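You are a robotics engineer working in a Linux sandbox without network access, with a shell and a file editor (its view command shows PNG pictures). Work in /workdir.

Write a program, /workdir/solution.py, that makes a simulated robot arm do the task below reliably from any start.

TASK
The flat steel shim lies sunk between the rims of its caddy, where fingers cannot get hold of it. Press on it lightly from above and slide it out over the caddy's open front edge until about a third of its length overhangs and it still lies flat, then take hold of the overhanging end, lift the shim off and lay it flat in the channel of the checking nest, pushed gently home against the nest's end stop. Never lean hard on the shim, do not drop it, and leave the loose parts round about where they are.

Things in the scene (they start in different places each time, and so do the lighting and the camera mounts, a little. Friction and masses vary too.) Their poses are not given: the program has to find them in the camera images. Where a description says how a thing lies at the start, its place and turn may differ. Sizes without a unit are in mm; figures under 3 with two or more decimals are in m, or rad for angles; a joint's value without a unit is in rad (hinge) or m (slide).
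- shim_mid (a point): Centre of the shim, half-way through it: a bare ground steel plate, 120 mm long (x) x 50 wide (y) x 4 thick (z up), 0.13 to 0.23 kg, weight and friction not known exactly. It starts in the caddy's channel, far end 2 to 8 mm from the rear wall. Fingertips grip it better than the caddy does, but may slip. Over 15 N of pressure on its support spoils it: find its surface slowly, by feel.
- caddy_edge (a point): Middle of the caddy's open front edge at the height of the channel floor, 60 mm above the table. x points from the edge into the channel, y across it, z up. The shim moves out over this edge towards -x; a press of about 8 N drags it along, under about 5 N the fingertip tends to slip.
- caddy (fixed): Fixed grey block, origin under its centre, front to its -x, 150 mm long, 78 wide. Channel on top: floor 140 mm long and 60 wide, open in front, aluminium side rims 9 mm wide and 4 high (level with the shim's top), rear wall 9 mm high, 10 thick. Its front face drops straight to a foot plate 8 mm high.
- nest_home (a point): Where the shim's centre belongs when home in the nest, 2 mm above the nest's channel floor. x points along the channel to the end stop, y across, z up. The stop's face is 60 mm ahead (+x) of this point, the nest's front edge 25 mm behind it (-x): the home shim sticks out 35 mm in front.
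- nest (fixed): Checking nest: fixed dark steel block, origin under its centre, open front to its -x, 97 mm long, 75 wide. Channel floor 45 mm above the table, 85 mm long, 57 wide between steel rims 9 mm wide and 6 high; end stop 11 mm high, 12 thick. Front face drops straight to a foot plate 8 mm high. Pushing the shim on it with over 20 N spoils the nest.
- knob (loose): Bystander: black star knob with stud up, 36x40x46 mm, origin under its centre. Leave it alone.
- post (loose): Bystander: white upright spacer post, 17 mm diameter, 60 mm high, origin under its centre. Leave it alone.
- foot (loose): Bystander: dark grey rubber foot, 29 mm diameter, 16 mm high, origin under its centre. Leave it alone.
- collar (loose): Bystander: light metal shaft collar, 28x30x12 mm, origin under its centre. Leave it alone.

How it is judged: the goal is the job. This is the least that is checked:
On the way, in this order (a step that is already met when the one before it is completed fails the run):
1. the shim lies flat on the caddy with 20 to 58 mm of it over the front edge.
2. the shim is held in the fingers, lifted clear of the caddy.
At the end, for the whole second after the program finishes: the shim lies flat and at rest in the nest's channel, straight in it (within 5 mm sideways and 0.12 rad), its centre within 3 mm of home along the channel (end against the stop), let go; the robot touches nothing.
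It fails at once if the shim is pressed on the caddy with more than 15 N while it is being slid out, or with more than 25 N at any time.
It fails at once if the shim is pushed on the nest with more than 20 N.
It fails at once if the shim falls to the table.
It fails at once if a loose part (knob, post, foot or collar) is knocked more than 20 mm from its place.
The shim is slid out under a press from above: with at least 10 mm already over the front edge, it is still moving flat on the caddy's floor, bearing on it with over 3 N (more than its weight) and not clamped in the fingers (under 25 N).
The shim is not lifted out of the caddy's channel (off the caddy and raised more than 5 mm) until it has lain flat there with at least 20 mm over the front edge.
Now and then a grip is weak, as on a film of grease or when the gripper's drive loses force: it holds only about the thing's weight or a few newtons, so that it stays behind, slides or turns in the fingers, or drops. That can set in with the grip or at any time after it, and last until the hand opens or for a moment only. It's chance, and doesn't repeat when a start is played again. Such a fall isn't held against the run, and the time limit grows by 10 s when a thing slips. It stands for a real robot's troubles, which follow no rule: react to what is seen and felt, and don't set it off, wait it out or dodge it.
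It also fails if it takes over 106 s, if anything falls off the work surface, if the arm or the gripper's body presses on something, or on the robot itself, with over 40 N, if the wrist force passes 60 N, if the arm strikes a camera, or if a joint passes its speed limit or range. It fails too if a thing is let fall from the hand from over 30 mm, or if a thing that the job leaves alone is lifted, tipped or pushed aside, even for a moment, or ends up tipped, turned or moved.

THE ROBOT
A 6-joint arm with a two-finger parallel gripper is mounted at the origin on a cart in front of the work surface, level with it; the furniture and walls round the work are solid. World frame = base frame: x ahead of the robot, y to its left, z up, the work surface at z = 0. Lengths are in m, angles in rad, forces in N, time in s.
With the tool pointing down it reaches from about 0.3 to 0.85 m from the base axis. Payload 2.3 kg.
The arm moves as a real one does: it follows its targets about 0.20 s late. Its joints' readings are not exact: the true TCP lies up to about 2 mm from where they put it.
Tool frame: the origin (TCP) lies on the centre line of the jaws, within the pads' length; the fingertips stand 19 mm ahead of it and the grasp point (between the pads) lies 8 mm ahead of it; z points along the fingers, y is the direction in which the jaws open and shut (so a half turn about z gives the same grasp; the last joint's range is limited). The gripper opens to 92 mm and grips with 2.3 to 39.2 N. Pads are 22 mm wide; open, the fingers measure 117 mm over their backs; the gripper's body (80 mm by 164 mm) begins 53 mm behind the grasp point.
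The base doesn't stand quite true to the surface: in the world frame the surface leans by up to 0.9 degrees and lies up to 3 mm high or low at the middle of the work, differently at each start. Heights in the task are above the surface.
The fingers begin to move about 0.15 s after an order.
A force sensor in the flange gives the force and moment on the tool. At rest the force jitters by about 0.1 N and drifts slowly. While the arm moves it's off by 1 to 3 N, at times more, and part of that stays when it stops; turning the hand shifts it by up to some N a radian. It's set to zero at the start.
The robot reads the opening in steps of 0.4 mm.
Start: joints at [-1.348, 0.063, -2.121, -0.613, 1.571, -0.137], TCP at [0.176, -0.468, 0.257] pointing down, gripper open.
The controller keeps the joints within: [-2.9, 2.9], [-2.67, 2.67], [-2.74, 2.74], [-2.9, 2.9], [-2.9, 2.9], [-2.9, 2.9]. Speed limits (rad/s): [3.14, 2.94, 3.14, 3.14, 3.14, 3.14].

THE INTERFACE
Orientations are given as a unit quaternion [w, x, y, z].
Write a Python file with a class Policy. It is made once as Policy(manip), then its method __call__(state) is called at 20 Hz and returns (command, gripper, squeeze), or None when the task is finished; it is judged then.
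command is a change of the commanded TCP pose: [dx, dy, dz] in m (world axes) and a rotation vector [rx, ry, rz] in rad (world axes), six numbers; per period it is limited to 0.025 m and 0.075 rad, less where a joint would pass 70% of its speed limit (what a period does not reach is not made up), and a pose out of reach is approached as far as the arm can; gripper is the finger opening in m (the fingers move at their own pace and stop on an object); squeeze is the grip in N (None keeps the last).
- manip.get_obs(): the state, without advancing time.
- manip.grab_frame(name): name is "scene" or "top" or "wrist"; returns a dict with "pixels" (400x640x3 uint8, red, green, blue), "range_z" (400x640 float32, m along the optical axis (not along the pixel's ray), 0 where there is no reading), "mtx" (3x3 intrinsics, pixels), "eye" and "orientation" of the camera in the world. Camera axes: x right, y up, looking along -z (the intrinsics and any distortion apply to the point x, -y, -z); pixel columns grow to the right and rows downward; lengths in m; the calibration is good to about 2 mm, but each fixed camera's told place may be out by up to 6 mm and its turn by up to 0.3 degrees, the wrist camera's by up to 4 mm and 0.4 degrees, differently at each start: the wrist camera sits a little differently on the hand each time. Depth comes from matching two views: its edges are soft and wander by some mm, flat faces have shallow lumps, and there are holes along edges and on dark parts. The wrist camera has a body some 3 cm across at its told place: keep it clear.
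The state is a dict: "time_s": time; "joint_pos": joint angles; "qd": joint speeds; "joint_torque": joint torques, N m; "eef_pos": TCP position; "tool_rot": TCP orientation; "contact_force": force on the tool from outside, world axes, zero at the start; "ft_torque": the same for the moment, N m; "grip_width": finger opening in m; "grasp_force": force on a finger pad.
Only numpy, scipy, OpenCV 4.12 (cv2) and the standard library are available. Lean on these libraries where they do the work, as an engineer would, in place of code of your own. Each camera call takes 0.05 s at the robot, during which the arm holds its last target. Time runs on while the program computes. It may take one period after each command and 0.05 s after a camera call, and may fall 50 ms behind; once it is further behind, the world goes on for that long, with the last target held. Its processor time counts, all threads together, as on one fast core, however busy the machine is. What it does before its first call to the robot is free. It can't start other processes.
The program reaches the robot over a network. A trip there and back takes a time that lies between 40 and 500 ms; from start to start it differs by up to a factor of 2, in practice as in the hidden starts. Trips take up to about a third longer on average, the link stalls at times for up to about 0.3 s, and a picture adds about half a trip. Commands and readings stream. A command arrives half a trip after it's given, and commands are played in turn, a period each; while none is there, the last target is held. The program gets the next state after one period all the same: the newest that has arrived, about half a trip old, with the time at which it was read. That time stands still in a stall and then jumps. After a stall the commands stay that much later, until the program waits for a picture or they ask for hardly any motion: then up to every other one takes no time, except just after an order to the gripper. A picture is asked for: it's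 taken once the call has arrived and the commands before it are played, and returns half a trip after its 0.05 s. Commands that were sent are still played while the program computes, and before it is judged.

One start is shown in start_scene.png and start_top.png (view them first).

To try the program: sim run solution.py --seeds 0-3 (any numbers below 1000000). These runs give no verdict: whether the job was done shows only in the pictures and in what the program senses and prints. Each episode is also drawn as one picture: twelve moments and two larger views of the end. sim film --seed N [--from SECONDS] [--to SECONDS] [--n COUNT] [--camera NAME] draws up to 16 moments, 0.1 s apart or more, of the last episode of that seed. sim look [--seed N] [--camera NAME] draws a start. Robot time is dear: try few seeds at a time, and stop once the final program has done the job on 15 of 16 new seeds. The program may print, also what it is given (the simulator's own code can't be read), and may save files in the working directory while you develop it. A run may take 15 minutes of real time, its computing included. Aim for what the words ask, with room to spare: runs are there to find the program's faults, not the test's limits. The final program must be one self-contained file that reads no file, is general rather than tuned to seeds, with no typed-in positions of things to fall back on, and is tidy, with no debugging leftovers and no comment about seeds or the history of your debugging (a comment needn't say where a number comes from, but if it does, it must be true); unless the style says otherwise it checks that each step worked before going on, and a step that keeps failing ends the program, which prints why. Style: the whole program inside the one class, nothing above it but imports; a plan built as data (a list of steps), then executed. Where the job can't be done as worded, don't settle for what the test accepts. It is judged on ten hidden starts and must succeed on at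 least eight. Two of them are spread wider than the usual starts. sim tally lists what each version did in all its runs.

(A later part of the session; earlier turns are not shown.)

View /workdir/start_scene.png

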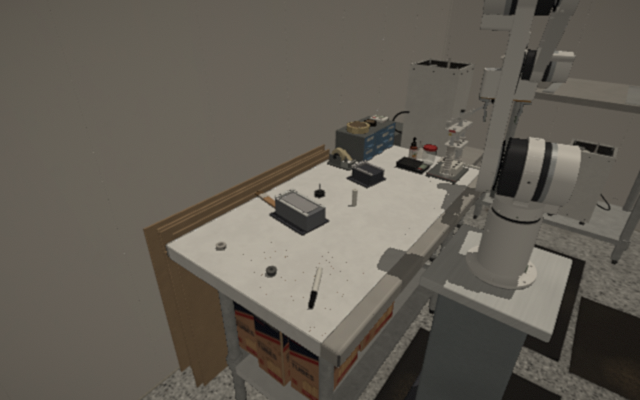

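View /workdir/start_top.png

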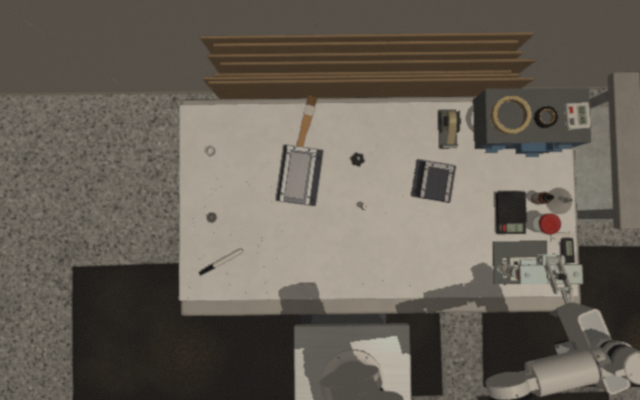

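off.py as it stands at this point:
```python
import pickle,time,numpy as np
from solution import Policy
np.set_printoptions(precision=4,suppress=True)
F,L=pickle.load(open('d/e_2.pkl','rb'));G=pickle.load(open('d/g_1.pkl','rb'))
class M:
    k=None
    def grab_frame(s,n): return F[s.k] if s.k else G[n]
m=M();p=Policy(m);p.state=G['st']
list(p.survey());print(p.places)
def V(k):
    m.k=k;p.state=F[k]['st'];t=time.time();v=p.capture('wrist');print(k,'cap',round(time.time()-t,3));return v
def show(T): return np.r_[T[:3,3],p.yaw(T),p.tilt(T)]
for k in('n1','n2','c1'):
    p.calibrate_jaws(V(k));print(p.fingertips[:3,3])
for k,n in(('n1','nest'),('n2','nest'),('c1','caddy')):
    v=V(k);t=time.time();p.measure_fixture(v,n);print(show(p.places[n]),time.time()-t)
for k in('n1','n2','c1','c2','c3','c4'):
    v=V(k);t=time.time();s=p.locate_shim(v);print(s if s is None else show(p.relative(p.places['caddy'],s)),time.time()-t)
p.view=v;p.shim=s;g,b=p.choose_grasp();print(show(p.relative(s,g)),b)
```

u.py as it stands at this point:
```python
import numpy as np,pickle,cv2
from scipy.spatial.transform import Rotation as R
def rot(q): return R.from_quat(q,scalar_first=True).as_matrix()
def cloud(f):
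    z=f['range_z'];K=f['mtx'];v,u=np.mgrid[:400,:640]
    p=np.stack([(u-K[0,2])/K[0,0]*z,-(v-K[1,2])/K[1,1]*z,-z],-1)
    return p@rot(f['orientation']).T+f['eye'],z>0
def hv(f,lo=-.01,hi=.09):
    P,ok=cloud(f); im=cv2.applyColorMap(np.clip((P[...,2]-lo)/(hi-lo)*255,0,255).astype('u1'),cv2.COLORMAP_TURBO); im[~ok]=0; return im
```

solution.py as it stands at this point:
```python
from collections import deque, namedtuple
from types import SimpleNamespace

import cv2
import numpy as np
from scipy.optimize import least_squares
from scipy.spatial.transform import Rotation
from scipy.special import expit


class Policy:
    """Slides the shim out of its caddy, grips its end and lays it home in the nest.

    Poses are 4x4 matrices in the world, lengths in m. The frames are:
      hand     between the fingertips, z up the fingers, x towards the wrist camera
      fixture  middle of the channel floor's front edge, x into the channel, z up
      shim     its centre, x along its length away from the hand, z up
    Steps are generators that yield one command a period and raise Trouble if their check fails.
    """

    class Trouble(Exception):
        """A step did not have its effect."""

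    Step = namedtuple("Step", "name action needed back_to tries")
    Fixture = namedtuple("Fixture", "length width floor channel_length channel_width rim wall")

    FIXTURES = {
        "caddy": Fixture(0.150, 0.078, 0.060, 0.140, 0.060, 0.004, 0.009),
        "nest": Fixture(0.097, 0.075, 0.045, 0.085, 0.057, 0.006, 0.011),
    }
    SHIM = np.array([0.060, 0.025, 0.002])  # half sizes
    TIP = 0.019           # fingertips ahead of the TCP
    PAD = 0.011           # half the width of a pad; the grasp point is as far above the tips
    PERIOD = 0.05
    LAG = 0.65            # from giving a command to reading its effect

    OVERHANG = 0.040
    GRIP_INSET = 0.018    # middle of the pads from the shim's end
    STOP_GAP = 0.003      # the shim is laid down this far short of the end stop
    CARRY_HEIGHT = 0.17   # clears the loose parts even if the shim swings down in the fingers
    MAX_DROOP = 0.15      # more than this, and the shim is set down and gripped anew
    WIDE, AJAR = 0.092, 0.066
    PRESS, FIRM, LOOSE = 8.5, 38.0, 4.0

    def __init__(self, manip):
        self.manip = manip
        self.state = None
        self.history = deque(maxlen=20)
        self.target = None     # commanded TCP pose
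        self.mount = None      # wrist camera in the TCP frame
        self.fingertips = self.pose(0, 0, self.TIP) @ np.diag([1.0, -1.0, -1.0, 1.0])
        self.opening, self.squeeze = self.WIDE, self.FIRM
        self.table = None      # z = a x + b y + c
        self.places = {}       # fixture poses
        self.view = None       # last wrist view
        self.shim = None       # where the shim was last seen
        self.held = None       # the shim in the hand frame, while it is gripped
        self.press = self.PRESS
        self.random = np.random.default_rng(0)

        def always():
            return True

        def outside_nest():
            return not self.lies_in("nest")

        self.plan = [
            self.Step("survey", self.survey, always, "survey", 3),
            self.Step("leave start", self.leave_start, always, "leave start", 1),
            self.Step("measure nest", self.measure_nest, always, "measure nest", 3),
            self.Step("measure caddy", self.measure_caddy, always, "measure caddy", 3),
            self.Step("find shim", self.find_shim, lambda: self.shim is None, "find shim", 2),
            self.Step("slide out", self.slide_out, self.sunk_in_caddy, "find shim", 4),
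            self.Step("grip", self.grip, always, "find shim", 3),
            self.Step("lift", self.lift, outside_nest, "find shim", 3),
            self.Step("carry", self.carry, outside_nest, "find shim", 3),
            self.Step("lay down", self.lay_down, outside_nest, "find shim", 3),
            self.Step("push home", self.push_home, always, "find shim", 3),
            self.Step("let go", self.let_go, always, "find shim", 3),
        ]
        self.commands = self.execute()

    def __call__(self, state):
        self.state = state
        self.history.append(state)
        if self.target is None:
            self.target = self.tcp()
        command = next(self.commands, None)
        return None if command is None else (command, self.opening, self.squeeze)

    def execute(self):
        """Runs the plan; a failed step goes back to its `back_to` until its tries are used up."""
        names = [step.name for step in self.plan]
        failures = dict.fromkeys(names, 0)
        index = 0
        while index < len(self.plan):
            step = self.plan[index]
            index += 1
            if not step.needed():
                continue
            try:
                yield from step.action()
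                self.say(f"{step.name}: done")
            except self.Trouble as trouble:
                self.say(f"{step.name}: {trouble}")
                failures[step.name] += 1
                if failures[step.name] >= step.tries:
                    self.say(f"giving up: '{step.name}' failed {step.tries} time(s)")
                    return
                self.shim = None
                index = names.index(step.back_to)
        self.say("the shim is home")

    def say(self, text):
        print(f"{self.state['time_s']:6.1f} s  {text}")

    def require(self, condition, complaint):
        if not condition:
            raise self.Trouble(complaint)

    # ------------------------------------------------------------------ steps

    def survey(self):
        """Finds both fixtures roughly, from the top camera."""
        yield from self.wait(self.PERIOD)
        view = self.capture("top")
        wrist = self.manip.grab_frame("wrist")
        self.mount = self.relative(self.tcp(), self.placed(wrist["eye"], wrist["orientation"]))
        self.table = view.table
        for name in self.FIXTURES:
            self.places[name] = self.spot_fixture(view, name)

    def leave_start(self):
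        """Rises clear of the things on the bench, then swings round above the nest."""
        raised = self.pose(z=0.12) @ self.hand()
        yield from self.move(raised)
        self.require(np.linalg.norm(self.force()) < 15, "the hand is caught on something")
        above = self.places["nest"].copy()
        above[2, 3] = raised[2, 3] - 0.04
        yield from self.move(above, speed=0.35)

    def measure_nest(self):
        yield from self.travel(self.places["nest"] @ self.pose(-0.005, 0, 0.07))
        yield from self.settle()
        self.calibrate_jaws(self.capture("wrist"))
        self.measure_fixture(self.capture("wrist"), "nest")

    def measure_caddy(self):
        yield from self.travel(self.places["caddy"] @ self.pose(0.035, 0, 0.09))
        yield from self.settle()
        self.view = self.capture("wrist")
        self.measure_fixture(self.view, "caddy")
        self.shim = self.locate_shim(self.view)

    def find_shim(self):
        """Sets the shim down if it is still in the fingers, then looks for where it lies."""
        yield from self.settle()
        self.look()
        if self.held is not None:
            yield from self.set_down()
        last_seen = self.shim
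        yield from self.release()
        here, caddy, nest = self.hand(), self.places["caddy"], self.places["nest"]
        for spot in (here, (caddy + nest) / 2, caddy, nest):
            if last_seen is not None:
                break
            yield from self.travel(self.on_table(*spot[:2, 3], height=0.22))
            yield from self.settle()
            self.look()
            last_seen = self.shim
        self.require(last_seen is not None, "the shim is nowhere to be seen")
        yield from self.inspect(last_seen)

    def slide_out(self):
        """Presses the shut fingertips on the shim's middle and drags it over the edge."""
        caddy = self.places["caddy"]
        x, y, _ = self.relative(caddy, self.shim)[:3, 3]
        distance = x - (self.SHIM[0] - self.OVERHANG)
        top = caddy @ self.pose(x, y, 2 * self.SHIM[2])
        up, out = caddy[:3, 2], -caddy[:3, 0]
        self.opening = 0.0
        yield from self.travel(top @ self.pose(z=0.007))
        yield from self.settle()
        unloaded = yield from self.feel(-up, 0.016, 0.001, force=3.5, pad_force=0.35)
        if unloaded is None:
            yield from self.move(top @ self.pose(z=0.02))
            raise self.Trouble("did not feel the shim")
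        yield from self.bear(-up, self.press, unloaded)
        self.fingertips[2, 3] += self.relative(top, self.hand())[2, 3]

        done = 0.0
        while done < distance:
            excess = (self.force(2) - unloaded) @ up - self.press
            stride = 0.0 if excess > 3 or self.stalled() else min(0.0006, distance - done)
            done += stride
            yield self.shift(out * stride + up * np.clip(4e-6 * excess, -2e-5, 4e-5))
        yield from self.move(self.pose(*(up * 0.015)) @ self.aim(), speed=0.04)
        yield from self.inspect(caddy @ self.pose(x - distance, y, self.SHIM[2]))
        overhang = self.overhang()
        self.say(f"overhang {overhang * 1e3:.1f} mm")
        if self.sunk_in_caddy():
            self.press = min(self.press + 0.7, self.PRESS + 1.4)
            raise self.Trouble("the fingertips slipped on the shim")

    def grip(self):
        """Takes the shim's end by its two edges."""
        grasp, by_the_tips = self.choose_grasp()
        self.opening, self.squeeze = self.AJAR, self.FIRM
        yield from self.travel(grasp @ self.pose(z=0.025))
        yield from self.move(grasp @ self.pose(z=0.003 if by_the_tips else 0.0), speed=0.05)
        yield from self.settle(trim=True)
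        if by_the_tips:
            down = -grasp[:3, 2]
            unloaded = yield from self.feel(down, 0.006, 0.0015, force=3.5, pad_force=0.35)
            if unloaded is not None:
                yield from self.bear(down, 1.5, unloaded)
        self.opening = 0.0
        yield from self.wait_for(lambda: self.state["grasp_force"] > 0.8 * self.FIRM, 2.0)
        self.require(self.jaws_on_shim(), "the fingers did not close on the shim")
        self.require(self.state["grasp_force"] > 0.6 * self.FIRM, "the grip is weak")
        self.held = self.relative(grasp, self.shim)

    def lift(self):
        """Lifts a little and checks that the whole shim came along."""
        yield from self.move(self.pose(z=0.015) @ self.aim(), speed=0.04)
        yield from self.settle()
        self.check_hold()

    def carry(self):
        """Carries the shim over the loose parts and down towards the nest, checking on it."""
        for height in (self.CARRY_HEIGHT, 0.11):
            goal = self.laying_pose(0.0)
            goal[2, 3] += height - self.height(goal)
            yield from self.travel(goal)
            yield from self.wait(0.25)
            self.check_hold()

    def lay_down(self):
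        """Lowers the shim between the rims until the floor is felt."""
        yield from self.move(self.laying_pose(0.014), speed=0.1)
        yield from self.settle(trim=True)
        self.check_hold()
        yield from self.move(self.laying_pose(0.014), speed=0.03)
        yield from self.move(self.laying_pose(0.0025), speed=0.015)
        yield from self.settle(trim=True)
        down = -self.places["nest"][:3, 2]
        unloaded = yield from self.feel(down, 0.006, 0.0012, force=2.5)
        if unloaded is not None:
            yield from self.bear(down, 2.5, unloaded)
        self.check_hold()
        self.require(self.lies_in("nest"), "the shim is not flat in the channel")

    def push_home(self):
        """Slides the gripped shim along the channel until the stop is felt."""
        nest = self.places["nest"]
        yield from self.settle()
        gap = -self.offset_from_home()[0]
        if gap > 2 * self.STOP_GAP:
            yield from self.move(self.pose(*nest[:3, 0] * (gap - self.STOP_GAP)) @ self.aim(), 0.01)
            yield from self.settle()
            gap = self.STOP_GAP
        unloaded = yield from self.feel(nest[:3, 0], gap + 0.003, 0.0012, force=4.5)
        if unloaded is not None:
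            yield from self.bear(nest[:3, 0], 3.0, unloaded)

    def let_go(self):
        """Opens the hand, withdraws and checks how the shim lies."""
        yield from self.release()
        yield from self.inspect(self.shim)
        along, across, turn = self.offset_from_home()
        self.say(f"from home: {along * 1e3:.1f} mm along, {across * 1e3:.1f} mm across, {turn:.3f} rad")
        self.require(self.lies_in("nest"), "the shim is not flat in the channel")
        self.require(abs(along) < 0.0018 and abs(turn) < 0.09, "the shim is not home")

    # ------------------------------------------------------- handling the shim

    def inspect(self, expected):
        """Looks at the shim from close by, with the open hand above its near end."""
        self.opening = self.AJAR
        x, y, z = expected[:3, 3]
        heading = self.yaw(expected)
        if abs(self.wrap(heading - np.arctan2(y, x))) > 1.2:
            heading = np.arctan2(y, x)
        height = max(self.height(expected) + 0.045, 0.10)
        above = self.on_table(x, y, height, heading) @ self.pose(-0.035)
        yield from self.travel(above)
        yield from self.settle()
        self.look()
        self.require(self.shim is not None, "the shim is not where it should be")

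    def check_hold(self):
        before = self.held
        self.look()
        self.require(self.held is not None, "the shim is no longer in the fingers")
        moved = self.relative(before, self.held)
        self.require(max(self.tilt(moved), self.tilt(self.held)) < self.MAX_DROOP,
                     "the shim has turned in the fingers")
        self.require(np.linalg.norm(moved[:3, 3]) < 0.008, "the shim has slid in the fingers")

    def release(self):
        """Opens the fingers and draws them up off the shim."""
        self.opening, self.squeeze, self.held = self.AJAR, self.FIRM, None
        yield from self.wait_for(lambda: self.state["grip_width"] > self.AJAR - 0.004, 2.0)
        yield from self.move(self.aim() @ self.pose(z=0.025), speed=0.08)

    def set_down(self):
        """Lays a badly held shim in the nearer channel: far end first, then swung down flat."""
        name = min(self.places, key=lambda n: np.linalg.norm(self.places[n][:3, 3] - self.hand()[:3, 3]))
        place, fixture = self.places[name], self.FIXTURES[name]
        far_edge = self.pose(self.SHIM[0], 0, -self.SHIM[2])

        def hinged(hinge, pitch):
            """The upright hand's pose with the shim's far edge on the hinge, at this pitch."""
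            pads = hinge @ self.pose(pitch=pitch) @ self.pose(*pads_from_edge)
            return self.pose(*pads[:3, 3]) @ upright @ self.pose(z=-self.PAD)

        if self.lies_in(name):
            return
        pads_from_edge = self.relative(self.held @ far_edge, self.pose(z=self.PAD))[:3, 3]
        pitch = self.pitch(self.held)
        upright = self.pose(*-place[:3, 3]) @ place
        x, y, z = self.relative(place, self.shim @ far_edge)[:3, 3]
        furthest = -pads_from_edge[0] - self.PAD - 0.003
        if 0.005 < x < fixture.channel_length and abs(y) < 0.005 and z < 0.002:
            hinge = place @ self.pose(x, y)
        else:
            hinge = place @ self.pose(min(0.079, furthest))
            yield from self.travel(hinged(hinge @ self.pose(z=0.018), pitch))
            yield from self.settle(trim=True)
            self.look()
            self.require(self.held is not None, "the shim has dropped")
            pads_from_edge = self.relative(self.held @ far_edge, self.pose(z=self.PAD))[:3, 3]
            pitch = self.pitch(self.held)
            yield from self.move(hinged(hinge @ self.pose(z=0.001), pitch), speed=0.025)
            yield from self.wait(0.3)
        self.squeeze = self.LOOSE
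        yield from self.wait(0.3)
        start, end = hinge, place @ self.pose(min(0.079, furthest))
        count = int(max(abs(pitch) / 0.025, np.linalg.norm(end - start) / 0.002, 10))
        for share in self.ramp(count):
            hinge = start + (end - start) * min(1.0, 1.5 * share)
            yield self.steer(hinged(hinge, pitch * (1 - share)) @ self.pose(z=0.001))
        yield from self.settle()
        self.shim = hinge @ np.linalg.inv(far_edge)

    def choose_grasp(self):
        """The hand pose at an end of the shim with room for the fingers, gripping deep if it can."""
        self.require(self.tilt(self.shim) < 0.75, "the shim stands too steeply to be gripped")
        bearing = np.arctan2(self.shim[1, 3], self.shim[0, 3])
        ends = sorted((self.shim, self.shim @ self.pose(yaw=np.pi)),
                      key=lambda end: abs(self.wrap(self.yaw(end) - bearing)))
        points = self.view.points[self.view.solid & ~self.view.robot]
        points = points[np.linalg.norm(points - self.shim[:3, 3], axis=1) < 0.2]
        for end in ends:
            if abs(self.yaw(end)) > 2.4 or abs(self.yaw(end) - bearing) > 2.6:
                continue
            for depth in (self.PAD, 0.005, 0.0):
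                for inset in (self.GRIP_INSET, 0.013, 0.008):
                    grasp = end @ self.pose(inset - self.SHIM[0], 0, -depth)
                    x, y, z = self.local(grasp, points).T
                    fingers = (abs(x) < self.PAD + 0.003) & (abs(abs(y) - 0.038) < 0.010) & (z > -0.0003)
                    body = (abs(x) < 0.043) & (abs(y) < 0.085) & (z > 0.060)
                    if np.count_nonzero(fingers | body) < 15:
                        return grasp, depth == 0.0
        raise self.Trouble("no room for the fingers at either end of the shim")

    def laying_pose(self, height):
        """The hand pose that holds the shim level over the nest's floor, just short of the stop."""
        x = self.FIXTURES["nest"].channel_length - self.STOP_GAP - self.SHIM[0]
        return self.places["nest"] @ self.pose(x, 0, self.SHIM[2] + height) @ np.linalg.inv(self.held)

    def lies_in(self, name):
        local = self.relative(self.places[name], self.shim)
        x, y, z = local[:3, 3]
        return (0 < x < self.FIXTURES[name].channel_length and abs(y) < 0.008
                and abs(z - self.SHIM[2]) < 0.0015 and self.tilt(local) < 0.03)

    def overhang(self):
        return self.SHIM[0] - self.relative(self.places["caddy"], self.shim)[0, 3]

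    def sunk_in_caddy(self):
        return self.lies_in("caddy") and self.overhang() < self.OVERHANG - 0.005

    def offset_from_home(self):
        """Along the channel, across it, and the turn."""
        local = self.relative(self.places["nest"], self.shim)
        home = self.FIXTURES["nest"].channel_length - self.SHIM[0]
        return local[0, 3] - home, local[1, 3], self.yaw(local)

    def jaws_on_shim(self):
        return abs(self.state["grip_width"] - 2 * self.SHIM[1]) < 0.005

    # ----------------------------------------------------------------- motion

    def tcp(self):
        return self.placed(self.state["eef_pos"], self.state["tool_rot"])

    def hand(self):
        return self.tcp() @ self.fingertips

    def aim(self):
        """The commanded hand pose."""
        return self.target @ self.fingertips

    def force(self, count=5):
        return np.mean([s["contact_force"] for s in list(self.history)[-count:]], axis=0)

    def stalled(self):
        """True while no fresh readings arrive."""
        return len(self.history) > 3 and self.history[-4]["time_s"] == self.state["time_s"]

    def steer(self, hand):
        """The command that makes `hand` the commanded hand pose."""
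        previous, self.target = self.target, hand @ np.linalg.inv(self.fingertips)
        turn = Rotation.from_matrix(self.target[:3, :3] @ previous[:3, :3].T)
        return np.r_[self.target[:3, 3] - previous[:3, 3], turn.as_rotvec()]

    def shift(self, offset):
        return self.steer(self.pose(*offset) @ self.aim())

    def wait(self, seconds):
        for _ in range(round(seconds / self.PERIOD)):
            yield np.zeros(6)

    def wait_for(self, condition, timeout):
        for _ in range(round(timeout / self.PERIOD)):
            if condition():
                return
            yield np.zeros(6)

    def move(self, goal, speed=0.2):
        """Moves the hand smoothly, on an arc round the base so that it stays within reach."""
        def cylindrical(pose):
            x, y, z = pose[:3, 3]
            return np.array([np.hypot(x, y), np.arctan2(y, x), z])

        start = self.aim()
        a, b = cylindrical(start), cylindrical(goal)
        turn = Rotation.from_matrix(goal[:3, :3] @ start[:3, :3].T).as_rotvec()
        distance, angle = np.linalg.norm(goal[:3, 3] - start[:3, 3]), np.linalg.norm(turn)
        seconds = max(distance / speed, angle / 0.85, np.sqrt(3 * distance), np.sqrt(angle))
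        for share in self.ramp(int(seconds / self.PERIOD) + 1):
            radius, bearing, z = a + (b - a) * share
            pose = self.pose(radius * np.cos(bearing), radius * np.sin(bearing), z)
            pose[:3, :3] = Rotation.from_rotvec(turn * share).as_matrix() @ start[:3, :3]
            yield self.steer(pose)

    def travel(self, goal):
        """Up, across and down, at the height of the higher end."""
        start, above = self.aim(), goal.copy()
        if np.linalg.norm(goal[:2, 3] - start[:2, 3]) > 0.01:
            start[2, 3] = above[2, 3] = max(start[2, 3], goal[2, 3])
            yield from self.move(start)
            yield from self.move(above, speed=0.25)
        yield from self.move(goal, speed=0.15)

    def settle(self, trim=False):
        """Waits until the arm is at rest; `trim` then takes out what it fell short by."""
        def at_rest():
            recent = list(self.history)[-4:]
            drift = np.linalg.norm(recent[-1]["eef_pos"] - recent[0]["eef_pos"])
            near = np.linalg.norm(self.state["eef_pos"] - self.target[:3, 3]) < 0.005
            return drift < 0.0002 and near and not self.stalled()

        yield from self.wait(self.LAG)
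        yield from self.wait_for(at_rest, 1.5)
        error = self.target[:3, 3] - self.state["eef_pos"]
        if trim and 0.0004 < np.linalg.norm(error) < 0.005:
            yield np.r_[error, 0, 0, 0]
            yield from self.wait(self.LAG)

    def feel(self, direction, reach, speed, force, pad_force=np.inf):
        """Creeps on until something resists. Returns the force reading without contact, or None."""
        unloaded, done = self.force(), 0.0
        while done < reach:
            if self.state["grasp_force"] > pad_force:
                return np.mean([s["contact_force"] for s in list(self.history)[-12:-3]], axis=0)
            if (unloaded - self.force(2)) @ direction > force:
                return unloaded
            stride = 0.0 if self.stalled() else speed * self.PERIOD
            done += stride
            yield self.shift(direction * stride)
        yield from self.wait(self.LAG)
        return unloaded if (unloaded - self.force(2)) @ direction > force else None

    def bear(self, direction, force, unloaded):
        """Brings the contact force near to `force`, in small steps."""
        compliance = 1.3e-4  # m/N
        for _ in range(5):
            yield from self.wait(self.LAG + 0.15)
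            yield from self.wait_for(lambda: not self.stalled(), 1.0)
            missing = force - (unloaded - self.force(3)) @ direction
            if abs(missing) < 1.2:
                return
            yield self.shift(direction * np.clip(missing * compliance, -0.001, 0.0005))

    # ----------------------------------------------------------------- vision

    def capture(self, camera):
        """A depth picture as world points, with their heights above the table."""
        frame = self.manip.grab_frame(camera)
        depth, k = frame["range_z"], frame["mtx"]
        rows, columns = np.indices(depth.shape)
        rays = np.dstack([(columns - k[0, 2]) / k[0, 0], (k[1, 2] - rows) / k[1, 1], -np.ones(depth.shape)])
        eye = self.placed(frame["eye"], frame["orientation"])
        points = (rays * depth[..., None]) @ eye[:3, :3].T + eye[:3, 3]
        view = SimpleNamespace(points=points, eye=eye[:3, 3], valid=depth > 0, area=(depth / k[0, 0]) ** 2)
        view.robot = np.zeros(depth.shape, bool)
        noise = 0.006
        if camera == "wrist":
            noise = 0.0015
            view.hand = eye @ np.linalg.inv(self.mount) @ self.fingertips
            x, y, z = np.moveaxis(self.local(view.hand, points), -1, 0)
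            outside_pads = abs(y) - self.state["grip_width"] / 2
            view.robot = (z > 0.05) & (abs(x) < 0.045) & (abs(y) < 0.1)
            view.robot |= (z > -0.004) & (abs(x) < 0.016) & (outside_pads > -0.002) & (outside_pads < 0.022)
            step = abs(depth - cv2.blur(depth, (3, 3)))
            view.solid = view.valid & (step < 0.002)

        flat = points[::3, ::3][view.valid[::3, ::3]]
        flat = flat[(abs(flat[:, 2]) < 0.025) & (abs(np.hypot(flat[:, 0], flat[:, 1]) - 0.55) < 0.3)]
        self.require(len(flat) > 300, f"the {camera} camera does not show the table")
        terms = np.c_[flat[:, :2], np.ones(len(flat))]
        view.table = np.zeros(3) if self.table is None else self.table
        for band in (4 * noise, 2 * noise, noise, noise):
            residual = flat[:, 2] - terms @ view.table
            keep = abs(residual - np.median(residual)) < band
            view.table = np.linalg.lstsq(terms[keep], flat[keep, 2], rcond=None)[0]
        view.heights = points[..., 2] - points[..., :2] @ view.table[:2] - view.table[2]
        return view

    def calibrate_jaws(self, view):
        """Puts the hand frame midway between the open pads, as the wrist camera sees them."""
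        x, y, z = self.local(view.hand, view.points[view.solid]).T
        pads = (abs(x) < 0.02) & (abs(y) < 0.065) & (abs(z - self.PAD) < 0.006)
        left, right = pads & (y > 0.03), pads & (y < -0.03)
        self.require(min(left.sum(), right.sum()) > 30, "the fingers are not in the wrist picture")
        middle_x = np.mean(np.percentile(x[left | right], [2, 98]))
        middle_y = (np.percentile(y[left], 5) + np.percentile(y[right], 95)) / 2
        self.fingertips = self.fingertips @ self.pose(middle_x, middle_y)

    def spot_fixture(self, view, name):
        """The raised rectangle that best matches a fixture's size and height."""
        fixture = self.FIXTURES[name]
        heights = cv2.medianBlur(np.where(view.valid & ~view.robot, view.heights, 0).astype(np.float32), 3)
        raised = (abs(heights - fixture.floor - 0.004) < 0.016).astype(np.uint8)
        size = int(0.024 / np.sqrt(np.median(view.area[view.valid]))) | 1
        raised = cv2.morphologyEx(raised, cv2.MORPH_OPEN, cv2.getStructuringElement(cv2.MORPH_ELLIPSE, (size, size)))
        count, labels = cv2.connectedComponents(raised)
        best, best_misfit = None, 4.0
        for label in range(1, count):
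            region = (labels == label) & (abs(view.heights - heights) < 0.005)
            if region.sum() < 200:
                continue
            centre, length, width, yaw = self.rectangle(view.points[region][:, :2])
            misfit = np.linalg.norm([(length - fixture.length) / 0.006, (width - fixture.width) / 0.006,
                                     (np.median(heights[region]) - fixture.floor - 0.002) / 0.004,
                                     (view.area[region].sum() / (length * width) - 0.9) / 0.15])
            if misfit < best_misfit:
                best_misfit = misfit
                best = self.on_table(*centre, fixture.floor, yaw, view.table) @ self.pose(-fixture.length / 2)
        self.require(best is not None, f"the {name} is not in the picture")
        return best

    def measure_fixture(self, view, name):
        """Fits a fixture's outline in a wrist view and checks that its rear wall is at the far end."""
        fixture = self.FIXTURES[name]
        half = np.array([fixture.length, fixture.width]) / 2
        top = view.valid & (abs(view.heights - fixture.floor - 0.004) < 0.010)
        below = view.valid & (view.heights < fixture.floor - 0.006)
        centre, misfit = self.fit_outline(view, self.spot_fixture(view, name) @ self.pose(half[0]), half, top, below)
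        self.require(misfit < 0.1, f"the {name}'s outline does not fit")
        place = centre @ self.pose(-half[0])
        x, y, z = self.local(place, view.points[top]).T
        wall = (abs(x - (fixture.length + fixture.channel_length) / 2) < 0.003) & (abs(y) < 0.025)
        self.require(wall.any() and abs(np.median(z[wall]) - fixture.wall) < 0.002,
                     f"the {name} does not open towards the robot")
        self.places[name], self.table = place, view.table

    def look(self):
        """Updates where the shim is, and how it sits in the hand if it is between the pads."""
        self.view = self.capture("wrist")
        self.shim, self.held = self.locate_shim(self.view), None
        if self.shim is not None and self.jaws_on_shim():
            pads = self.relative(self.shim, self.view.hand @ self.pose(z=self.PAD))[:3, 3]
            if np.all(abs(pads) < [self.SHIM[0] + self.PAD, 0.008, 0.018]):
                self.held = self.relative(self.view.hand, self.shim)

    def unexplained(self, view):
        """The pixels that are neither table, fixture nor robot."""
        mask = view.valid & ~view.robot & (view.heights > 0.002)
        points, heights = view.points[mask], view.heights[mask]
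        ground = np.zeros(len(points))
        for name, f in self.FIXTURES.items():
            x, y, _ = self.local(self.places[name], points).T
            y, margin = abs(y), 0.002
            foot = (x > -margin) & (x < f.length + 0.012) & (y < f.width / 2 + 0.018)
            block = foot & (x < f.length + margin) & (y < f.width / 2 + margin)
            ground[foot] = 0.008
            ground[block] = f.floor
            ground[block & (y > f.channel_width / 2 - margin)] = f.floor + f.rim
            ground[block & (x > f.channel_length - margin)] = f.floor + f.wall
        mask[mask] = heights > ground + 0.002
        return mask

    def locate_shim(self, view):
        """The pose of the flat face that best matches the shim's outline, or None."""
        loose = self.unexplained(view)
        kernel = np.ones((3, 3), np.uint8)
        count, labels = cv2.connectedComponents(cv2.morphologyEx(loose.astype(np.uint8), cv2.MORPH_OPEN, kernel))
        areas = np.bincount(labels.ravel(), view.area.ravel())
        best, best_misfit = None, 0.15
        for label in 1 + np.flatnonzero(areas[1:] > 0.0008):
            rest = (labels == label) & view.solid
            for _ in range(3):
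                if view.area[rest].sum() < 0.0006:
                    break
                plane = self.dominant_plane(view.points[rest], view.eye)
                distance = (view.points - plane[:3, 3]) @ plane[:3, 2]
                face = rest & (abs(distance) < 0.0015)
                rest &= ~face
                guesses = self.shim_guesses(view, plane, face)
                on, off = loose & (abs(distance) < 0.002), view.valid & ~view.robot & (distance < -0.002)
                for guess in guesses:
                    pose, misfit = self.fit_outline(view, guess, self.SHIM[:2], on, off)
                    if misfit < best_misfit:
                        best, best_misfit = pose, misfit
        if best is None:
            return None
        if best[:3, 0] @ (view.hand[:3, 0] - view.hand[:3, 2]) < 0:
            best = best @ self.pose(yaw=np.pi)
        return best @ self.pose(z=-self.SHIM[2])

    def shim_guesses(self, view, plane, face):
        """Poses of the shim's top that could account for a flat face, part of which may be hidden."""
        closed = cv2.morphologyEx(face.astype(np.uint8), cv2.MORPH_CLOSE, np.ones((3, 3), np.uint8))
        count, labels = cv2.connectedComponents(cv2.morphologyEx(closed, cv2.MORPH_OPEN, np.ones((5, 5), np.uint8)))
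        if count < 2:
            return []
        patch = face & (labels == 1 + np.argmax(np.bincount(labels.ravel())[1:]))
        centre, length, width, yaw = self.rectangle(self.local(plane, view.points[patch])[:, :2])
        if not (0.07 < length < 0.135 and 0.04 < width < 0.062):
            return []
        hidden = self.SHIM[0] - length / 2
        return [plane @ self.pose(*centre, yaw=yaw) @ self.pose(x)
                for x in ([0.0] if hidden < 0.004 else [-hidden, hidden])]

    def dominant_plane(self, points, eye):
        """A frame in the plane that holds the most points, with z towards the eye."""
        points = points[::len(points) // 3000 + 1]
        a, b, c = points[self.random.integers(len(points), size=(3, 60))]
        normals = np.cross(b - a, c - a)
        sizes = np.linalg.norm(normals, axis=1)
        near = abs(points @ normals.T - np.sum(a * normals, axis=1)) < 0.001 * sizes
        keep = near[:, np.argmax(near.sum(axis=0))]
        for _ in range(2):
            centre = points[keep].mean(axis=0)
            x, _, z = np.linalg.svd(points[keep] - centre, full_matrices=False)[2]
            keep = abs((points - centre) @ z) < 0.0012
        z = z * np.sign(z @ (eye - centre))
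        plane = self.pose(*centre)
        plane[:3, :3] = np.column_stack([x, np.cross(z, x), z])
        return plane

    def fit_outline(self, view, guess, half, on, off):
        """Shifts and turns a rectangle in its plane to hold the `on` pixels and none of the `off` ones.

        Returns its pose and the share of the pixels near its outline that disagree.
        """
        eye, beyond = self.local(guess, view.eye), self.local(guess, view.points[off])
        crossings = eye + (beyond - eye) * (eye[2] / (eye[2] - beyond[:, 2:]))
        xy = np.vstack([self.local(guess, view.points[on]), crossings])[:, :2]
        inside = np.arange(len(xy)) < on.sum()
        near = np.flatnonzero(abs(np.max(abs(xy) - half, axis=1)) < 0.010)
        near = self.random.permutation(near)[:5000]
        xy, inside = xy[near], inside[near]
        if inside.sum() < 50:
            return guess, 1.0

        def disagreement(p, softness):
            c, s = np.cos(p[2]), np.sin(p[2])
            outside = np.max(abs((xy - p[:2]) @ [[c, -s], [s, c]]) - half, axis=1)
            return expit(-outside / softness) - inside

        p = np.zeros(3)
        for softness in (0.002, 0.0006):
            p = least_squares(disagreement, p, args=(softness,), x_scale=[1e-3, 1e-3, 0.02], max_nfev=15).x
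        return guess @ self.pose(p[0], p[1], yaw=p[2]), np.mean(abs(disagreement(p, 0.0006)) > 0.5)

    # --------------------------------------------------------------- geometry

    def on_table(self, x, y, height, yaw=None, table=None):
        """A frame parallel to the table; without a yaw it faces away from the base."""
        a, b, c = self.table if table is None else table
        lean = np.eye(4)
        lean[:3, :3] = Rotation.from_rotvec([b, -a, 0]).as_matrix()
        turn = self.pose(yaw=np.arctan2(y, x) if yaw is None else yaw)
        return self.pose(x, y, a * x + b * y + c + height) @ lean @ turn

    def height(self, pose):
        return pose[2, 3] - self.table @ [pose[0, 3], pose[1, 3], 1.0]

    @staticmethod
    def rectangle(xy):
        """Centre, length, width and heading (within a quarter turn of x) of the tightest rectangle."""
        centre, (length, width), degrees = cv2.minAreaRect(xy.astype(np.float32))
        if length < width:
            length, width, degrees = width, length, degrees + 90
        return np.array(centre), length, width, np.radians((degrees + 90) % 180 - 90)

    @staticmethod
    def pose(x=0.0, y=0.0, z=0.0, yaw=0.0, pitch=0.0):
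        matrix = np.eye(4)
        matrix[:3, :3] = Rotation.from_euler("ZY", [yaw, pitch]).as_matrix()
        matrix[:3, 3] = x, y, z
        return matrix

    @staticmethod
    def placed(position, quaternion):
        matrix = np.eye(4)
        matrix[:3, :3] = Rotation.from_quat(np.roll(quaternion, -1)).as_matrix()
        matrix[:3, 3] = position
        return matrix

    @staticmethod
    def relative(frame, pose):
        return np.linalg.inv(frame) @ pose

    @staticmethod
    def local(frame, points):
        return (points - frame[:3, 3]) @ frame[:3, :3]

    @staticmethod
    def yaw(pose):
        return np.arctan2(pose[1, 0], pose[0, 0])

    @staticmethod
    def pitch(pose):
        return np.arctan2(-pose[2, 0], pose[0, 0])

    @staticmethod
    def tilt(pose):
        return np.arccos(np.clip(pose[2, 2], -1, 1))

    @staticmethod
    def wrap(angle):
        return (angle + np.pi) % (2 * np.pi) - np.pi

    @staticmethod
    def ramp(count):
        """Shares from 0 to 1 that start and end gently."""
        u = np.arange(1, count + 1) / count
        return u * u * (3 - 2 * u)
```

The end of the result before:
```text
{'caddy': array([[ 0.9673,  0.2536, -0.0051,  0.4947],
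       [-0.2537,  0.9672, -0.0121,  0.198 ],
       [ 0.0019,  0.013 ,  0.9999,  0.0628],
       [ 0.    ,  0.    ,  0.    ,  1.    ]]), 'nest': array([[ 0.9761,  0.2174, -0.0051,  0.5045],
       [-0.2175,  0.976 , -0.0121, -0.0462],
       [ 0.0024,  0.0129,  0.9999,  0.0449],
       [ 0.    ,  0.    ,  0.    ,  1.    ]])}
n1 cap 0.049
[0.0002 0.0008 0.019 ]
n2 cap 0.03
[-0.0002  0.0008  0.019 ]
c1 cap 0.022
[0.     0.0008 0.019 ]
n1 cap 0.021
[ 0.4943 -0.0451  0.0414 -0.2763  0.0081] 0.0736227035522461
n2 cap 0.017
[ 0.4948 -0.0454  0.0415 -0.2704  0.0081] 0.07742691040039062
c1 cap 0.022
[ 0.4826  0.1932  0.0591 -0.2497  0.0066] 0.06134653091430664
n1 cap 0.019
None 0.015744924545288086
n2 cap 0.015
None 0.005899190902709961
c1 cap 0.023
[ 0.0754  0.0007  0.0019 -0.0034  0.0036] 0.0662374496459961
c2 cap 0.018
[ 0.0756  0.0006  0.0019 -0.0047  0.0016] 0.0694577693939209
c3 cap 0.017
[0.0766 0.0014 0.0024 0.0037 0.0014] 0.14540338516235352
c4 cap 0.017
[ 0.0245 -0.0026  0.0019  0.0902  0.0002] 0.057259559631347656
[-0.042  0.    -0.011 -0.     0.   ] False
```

```bash
cd /workdir; python3 - <<'E'
s=open('solution.py').read()
s=s.replace("""        x, y, z = self.local(view.hand, view.points[view.solid]).T
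        pads = (abs(x) < 0.02) & (abs(y) < 0.065) & (abs(z - self.PAD) < 0.006)""","""        x, y, z = self.local(view.hand, view.points[view.valid]).T
        pads = (abs(x) < 0.016) & (abs(y) < 0.06) & (abs(z - self.PAD - 0.003) < 0.006)""")
s=s.replace("distance = x - (self.SHIM[0] - self.OVERHANG)","distance = x - (self.SHIM[0] - self.OVERHANG) + 0.003  # the arm gives a little")
s=s.replace("def travel(self, goal):","def travel(self, goal):")
open('solution.py','w').write(s)
E
grep -n "def travel" solution.py; OMP_NUM_THREADS=1 python3 off.py | sed -n 8,14p
cat > harness.txt <<'E'


import pickle, os, time
Base = Policy
class Rec:
    def __init__(s, m, p): s.m = m; s.p = p
    def grab_frame(s, n):
        f = s.m.grab_frame(n); s.p.frames.append((n, f, s.p.state, s.p.fingertips.copy())); return f
class Policy(Base):
    def __init__(s, m):
        s.frames = []; s.log = []; s.notes = []
        super().__init__(Rec(m, s))
    def say(s, t): s.notes.append((len(s.log), t)); super().say(t)
    def look(s):
        super().look()
        f = lambda T: None if T is None else np.r_[T[:3, 3] * 1e3, s.yaw(T), s.pitch(T), np.arcsin(T[2, 1])].round(3).tolist()
        if s.held is not None: s.say(f'   held {f(s.held)}')
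        else: s.say(f'   shim {f(s.shim)}')
    def feel(s, d, *a, **k):
        p = s.aim()[:3, 3]; r = yield from super().feel(d, *a, **k)
        s.say(f'   felt {r is not None} after {(s.aim()[:3, 3] - p) @ d * 1e3:.1f}'); return r
    def __call__(s, st):
        s.hook(st)
        try: r = super().__call__(st)
        except Exception:
            import traceback; print(traceback.format_exc()); r = None
        s.log.append(dict(st, cmd=s.target[:3, 3].copy()))
        if r is None:
            n = 'd/r_%d.pkl' % len(os.listdir('d')); print(n, s.fingertips[:3, 3], {k: (v[:3, 3].round(3), round(s.yaw(v), 2)) for k, v in s.places.items()})
            pickle.dump((s.frames, s.log, s.notes, s.places, s.mount), open(n, 'wb'))
            return r
        return s.alter(r)
    def hook(s, st): pass
    def alter(s, r): return r
E
cat solution.py harness.txt > dev.py; sim run dev.py --seeds 1-2
```

```text
448:    def travel(self, goal):
n1 cap 0.024
[-0.0014  0.0009  0.019 ]
n2 cap 0.02
[-0.0009  0.0008  0.019 ]
c1 cap 0.02
[-0.0008  0.0008  0.019 ]
n1 cap 0.021
seed 1: ran (18.87 s, 0.12 s of it while the program computed)
  peaks (forces smoothed over 0.04 s; joint_speed as a share of its limit): {'wrist_N': 0.98, 'joint_speed': 0.33}
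  printed:
       0.0 s  survey: done
       3.4 s  leave start: done
       6.9 s  measure nest: done
      11.8 s  measure caddy: the caddy does not open towards the robot
      14.5 s  measure caddy: the caddy does not open towards the robot
      17.0 s  measure caddy: the caddy does not open towards the robot
      17.0 s  giving up: 'measure caddy' failed 3 time(s)
    d/r_3.pkl [-2.55446428e-05 -2.42693378e-03  1.90000000e-02] {'caddy': (array([ 0.539, -0.162,  0.06 ]), np.float64(0.28)), 'nest': (array([0.41 , 0.218, 0.044]), np.float64(-0.05))}
seed 2: ran (73.0 s, 0.33 s of it while the program computed)
  peaks (forces smoothed over 0.04 s; joint_speed as a share of its limit): {'wrist_N': 16.34, 'joint_speed': 0.32}
  printed:
       0.0 s  survey: done
       3.0 s  leave start: done
       6.5 s  measure nest: done
      10.9 s  measure caddy: done
      22.1 s     felt True after 7.6
      32.0 s     shim [503.356, 187.768, 60.631, -0.338, 0.005, 0.004]
      32.0 s  overhang 38.8 mm
      32.0 s  slide out: done
      37.5 s  grip: the fingers did not close on the shim
      39.7 s     shim [447.435, 206.541, 36.502, -0.567, -0.663, 0.095]
      44.4 s     shim [420.962, 212.029, 0.824, -0.433, 0.006, 0.004]
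      44.4 s  find shim: done
      50.8 s     felt True after 3.6
      54.5 s  grip: the fingers did not close on the shim
      56.6 s     shim [420.726, 206.921, 0.994, -0.293, 0.003, 0.006]
      61.5 s     shim [421.293, 214.885, 0.643, -0.538, 0.006, 0.002]
      61.5 s  find shim: done
      67.8 s     felt True after 3.3
      71.4 s  grip: the fingers did not close on the shim
      71.4 s  giving up: 'grip' failed 3 time(s)
    d/r_4.pkl [-0.00077652  0.00082029  0.02081509] {'caddy': (array([0.483, 0.193, 0.059]), np.float64(-0.25)), 'nest': (array([ 0.494, -0.045,  0.041]), np.float64(-0.27))}
seed 1 drawn, picture: /workdir/pics/film_6_1.png
seed 2 drawn, picture: /workdir/pics/film_6_2.png
2 run
```

```bash
cd /workdir; sim film --seed 2 --from 33 --to 39 --n 12 --camera wrist; python3 -c "
from u import *
fr,L,N,pl,mo=pickle.load(open('d/r_4.pkl','rb'))
for l in L[::3]:
  if 21<l['time_s']<38.5: print(round(l['time_s'],2),(l['cmd']*1e3).round(1),(l['eef_pos']*1e3).round(1),l['contact_force'].round(1),round(l['grip_width'],4),round(l['grasp_force'],1))
fr,L,N,pl,mo=pickle.load(open('d/r_3.pkl','rb'))
f=fr[4][1];cv2.imwrite('m.png',np.hstack([f['pixels'][...,::-1],hv(f,.04,.08)]))
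"
```

View /workdir/m.png

```text
picture: /workdir/pics/part_0_2.png
21.09 [556.9 175.6  82.2] [547.3 162.7  84.6] [-0.1  1.9 -0.5] 0.0004 0.0
21.23 [556.9 175.6  82. ] [547.3 162.7  84.5] [-0.4  1.5 -0.2] 0.0004 0.0
21.38 [556.9 175.6  81.9] [547.3 162.7  84.3] [ 0.   1.7 -0.5] 0.0004 0.0
21.53 [556.9 175.6  81.7] [547.3 162.7  84.2] [ 0.   1.7 -0.2] 0.0004 0.0
21.69 [556.9 175.6  81.6] [547.3 162.7  84. ] [ 0.   1.5 -0. ] 0.0004 0.0
21.84 [556.9 175.6  81.4] [547.3 162.7  83.8] [ 0.3  1.  -0.2] 0.0004 0.0
21.99 [556.9 175.6  81.3] [547.2 162.7  83.6] [ 0.3  0.8 -0. ] 0.0004 0.0
22.14 [556.9 175.6  81.2] [547.2 162.7  83.5] [-0.4  0.9  0.8] 0.0004 0.5
22.29 [556.9 175.6  81.2] [547.3 162.7  83.5] [-1.   1.   2.4] 0.0004 1.2
22.43 [556.9 175.6  81.2] [547.4 162.7  83.5] [-1.5  0.4  3.6] 0.0004 1.9
22.58 [556.9 175.6  81.2] [547.5 162.8  83.5] [-2.   0.1  5.7] 0.0004 2.9
22.68 [556.9 175.6  81.2] [547.5 162.8  83.5] [-2.4  0.2  5.9] 0.0004 2.9
22.87 [556.9 175.6  81.2] [547.5 162.8  83.5] [-2.2  0.   5.7] 0.0004 2.9
23.02 [556.9 175.6  80.8] [547.5 162.8  83.5] [-2.3  0.2  5.8] 0.0004 2.9
23.19 [556.9 175.6  80.8] [547.5 162.8  83.5] [-2.4 -0.   5.8] 0.0004 2.9
23.32 [556.9 175.6  80.8] [547.5 162.8  83.5] [-2.3  0.1  5.7] 0.0004 3.0
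23.48 [556.9 175.6  80.8] [547.7 162.8  83.5] [-3.1 -0.1  8.1] 0.0004 4.0
23.62 [556.9 175.6  80.8] [547.7 162.8  83.5] [-3.3 -0.1  8. ] 0.0004 4.0
23.78 [556.3 175.8  80.8] [547.7 162.8  83.5] [-3.5 -0.2  8.3] 0.0004 4.1
23.93 [554.5 176.2  80.8] [547.7 162.8  83.5] [-3.5 -0.2  8.2] 0.0004 4.1
24.08 [552.8 176.7  80.8] [547.7 162.8  83.5] [-3.4 -0.1  8.4] 0.0004 4.1
24.23 [551.1 177.1  80.8] [547.7 162.8  83.5] [-0.3  0.5  5.2] 0.0004 2.5
24.36 [549.3 177.5  80.8] [547.3 162.8  83.5] [2.4 0.5 6.4] 0.0004 3.1
24.53 [547.6 178.   80.8] [545.5 163.   83.5] [2.3 0.3 6.6] 0.0004 3.1
24.68 [545.8 178.4  80.7] [543.9 163.4  83.5] [ 2.8 -0.2  6.4] 0.0004 3.1
24.82 [544.1 178.9  80.7] [542.3 163.8  83.5] [2.1 0.5 6.2] 0.0004 3.1
24.98 [542.3 179.3  80.7] [540.5 164.3  83.5] [2.8 0.4 6.5] 0.0004 3.2
25.06 [540.6 179.8  80.7] [539.5 164.6  83.5] [2.5 0.5 5.8] 0.0004 3.2
25.29 [538.8 180.2  80.7] [536.8 165.3  83.5] [2.6 0.9 5.4] 0.0004 3.2
25.42 [537.1 180.7  80.6] [535.5 165.6  83.5] [2.5 0.7 6.3] 0.0004 3.3
25.59 [535.4 181.1  80.6] [533.7 166.1  83.5] [2.4 0.4 6.9] 0.0004 3.3
25.74 [533.6 181.6  80.6] [532.  166.5  83.5] [2.8 0.6 7. ] 0.0004 3.3
25.86 [531.9 182.   80.6] [530.7 166.9  83.5] [3.  0.3 6.4] 0.0004 3.4
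26.03 [530.1 182.4  80.6] [528.7 167.4  83.5] [3.2 0.7 7. ] 0.0004 3.4
26.19 [528.4 182.9  80.6] [526.9 167.9  83.5] [ 2.6 -0.   6.9] 0.0004 3.4
26.34 [526.6 183.3  80.6] [525.1 168.3  83.5] [2.4 0.1 6.2] 0.0004 3.4
26.37 [524.9 183.8  80.5] [524.9 168.4  83.5] [2.3 0.3 6.2] 0.0004 3.4
26.63 [523.1 184.2  80.5] [521.8 169.2  83.4] [ 2.5 -0.2  6.9] 0.0004 3.5
26.79 [521.4 184.7  80.5] [520.2 169.6  83.4] [ 2.4 -0.2  7.5] 0.0004 3.5
26.94 [519.7 185.1  80.5] [518.8 170.   83.4] [2.3 0.3 7. ] 0.0004 3.5
27.09 [517.9 185.6  80.5] [517.1 170.4  83.4] [2.6 0.3 6.7] 0.0004 3.6
27.23 [516.2 186.   80.5] [515.4 170.9  83.4] [3.  0.1 6.8] 0.0004 3.6
27.39 [514.4 186.5  80.5] [513.6 171.3  83.4] [2.3 0.6 6.8] 0.0004 3.6
27.51 [512.7 186.9  80.5] [512.3 171.7  83.4] [2.4 0.4 7.5] 0.0004 3.6
27.68 [510.9 187.3  80.4] [510.2 172.2  83.4] [3.4 0.8 7.3] 0.0004 3.6
27.79 [509.2 187.8  80.4] [509.  172.5  83.4] [3.3 0.5 7.4] 0.0004 3.7
27.98 [507.5 188.2  80.4] [506.8 173.1  83.4] [3.3 0.7 7.2] 0.0004 3.7
28.14 [505.7 188.7  80.4] [504.9 173.6  83.4] [3.2 0.6 7.5] 0.0004 3.7
28.29 [504.  189.1  80.4] [503.2 174.   83.4] [2.8 0.  7.5] 0.0004 3.7
28.43 [502.2 189.6  80.4] [501.7 174.4  83.4] [3.4 0.3 7.6] 0.0004 3.7
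28.57 [500.5 190.   80.4] [499.9 174.9  83.4] [3.2 0.  7.5] 0.0004 3.8
28.73 [500.4 190.   82.8] [498.1 175.4  83.4] [3.8 0.1 7.7] 0.0004 3.8
28.85 [500.5 190.   90.7] [496.7 175.7  83.4] [3.4 0.6 8.3] 0.0004 3.8
29.03 [500.5 189.9  95.4] [494.6 176.3  83.4] [2.7 0.3 7.1] 0.0004 3.8
29.18 [500.5 189.9 107.8] [492.9 176.6  83.5] [1.3 0.7 2.1] 0.0004 0.9
29.3 [500.5 189.9 125.1] [490.2 176.5  84.4] [-0.   0.6 -1.1] 0.0004 0.0
29.48 [493.7 191.8 126.9] [490.3 176.8  93.7] [0.9 1.  0.2] 0.0004 0.0
29.62 [473.2 197.1 126.9] [489.8 176.7  99.4] [-0.1 -0.1 -1. ] 0.0056 0.0
29.79 [466.5 198.7 126.9] [490.3 176.8 115.8] [-0.3  0.9 -0.9] 0.0264 0.0
29.94 [466.5 198.7 126.9] [490.8 178.  129.3] [ 0.3  0.  -0.1] 0.0461 0.0
30.08 [466.5 198.7 126.9] [476.9 181.1 128.1] [ 0.4  0.1 -1.2] 0.0632 0.0
30.24 [466.5 198.7 126.9] [459.  184.5 126.8] [-0.2  1.7  0.1] 0.0658 0.0
30.39 [466.5 198.7 126.9] [457.7 185.7 128.8] [0.2 1.4 0.1] 0.0658 0.0
30.54 [466.5 198.7 126.9] [457.7 185.8 128.8] [ 0.   1.3 -0.6] 0.0658 0.0
30.63 [466.5 198.7 126.9] [457.3 185.7 128.5] [-0.5  1.  -0.1] 0.0658 0.0
30.63 [466.5 198.7 126.9] [457.3 185.7 128.5] [-0.5  1.  -0.1] 0.0658 0.0
30.98 [466.5 198.7 126.9] [457.  185.7 128.8] [ 0.   1.  -0.1] 0.0658 0.0
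31.12 [466.5 198.7 126.9] [457.  185.8 128.8] [ 0.1  0.8 -0.3] 0.0658 0.0
31.27 [466.5 198.7 126.9] [456.9 185.8 128.8] [ 0.4  0.7 -0.2] 0.0658 0.0
31.42 [466.5 198.7 126.9] [456.9 185.8 128.8] [ 0.1  0.9 -0.2] 0.0658 0.0
31.57 [466.5 198.7 126.9] [456.9 185.8 128.8] [ 0.1  1.  -0.1] 0.0658 0.0
31.72 [466.5 198.7 126.9] [456.9 185.8 128.8] [ 0.2  0.9 -0.3] 0.0658 0.0
31.89 [466.5 198.7 126.9] [456.9 185.8 128.8] [ 0.3  1.  -0.2] 0.0658 0.0
32.48 [466.2 199.3 120.7] [456.9 185.7 128.8] [ 0.3  1.1 -0.2] 0.0658 0.0
32.67 [465.2 201.4 101.8] [456.9 185.7 128.8] [ 0.3  1.1 -0.4] 0.0658 0.0
32.81 [464.8 202.   95. ] [457.1 185.8 128.9] [ 0.4  1.1 -0.6] 0.0658 0.0
32.98 [464.8 202.1  88.1] [458.1 187.  123.5] [-0.7  1.7  0.4] 0.0658 0.0
33.12 [464.8 202.1  78.1] [455.5 188.1 106.1] [-0.6  1.  -1.3] 0.0658 0.0
33.26 [464.8 202.2  71.2] [454.3 188.6  96.9] [ 0.   0.8 -0. ] 0.0658 0.0
33.42 [464.8 202.2  70.6] [456.2 189.4  94.1] [-0.   1.4 -0. ] 0.0658 0.0
33.58 [464.8 202.2  70.6] [455.7 189.3  84.4] [-0.1  1.4  0.3] 0.0658 0.0
33.67 [464.8 202.2  70.6] [455.1 189.2  77.5] [-0.1  0.8  1.4] 0.0658 0.7
33.87 [464.8 202.2  70.6] [454.6 189.1  72.3] [-1.   1.6  0.3] 0.0658 0.4
34.02 [464.8 202.2  70.6] [455.1 189.2  72.8] [ 0.2  0.6 -0. ] 0.0658 0.1
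34.17 [464.8 202.2  70.6] [455.2 189.3  72.9] [-3.4  1.8  1.2] 0.0658 1.6
34.27 [464.8 202.2  70.6] [455.2 189.3  73. ] [-0.6  0.7  0.4] 0.0658 0.6
34.47 [464.8 202.2  70.6] [455.2 189.3  72.8] [0.1 1.1 0.6] 0.0658 0.6
34.62 [464.8 202.2  70.6] [455.2 189.3  72.6] [-0.3  1.4  0.7] 0.0658 0.6
34.77 [464.8 202.2  70.6] [455.1 189.3  72.6] [-0.2  1.3  0.8] 0.0658 0.7
34.92 [464.8 202.2  70.6] [455.1 189.3  72.6] [-0.4  1.1  0.7] 0.0658 0.7
35.08 [464.8 202.2  70.6] [455.1 189.3  72.6] [-0.2  1.   0.7] 0.0658 0.7
35.23 [464.8 202.2  70.6] [455.1 189.3  72.6] [-0.3  1.4  0.8] 0.0658 0.7
35.37 [464.8 202.2  70.6] [455.1 189.3  72.6] [-0.4  1.2  0.8] 0.0658 0.7
35.52 [464.8 202.2  70.6] [455.1 189.3  72.6] [-0.4  1.5  0.9] 0.0658 0.8
35.67 [464.8 202.2  70.6] [455.1 189.3  72.6] [-0.2  1.2  0.9] 0.0658 0.8
35.83 [464.8 202.2  70.6] [455.1 189.3  72.6] [-0.3  1.2  0.9] 0.0658 0.8
35.94 [464.8 202.2  70.6] [455.1 189.3  72.5] [-0.8  2.   0.5] 0.0644 0.8
36.12 [464.8 202.2  70.6] [455.1 189.3  72.5] [-0.5  1.8  0.5] 0.0443 0.6
36.26 [464.8 202.2  70.6] [455.2 189.4  72.7] [-6.3  2.7  8.2] 0.026 5.8
36.42 [464.8 202.2  70.6] [455.3 189.5  72.9] [-9.6  2.2 12.7] 0.0045 8.0
36.58 [464.8 202.2  70.6] [455.3 189.5  72.9] [-9.4  2.3 12.8] 0.0004 7.9
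36.72 [464.8 202.2  70.6] [455.3 189.5  72.9] [-9.4  2.4 12.9] 0.0004 7.9
36.88 [464.8 202.2  70.6] [455.3 189.5  72.9] [-9.4  2.3 12.7] 0.0004 7.9
37.02 [464.8 202.2  70.6] [455.3 189.5  72.9] [-9.4  2.3 12.9] 0.0004 7.9
37.17 [464.8 202.2  70.6] [455.3 189.5  72.9] [-9.4  2.5 12.9] 0.0004 7.9
37.32 [464.8 202.2  70.6] [455.3 189.5  72.9] [-9.4  2.3 12.9] 0.0004 7.9
37.47 [464.8 202.2  70.6] [455.3 189.5  72.9] [-9.5  2.4 12.7] 0.0004 7.9
37.59 [464.8 202.2  70.6] [455.3 189.5  72.9] [-9.4  2.2 12.8] 0.0004 7.9
37.59 [464.8 202.2  70.6] [455.3 189.5  72.9] [-9.4  2.2 12.8] 0.0004 7.9
37.92 [464.8 202.2  70.6] [455.3 189.5  72.9] [-9.4  2.2 12.9] 0.0004 7.9
38.06 [464.8 202.2  70.6] [455.3 189.5  72.9] [-9.4  2.6 13. ] 0.0004 7.9
38.21 [464.8 202.2  70.6] [455.3 189.5  72.9] [-9.4  2.5 12.9] 0.0004 7.9
38.33 [464.8 202.2  70.6] [455.3 189.5  72.9] [-9.5  2.2 12.9] 0.0004 7.9
38.47 [464.8 202.2  70.6] [455.3 189.5  72.9] [-9.4  2.2 12.8] 0.0004 7.9
```

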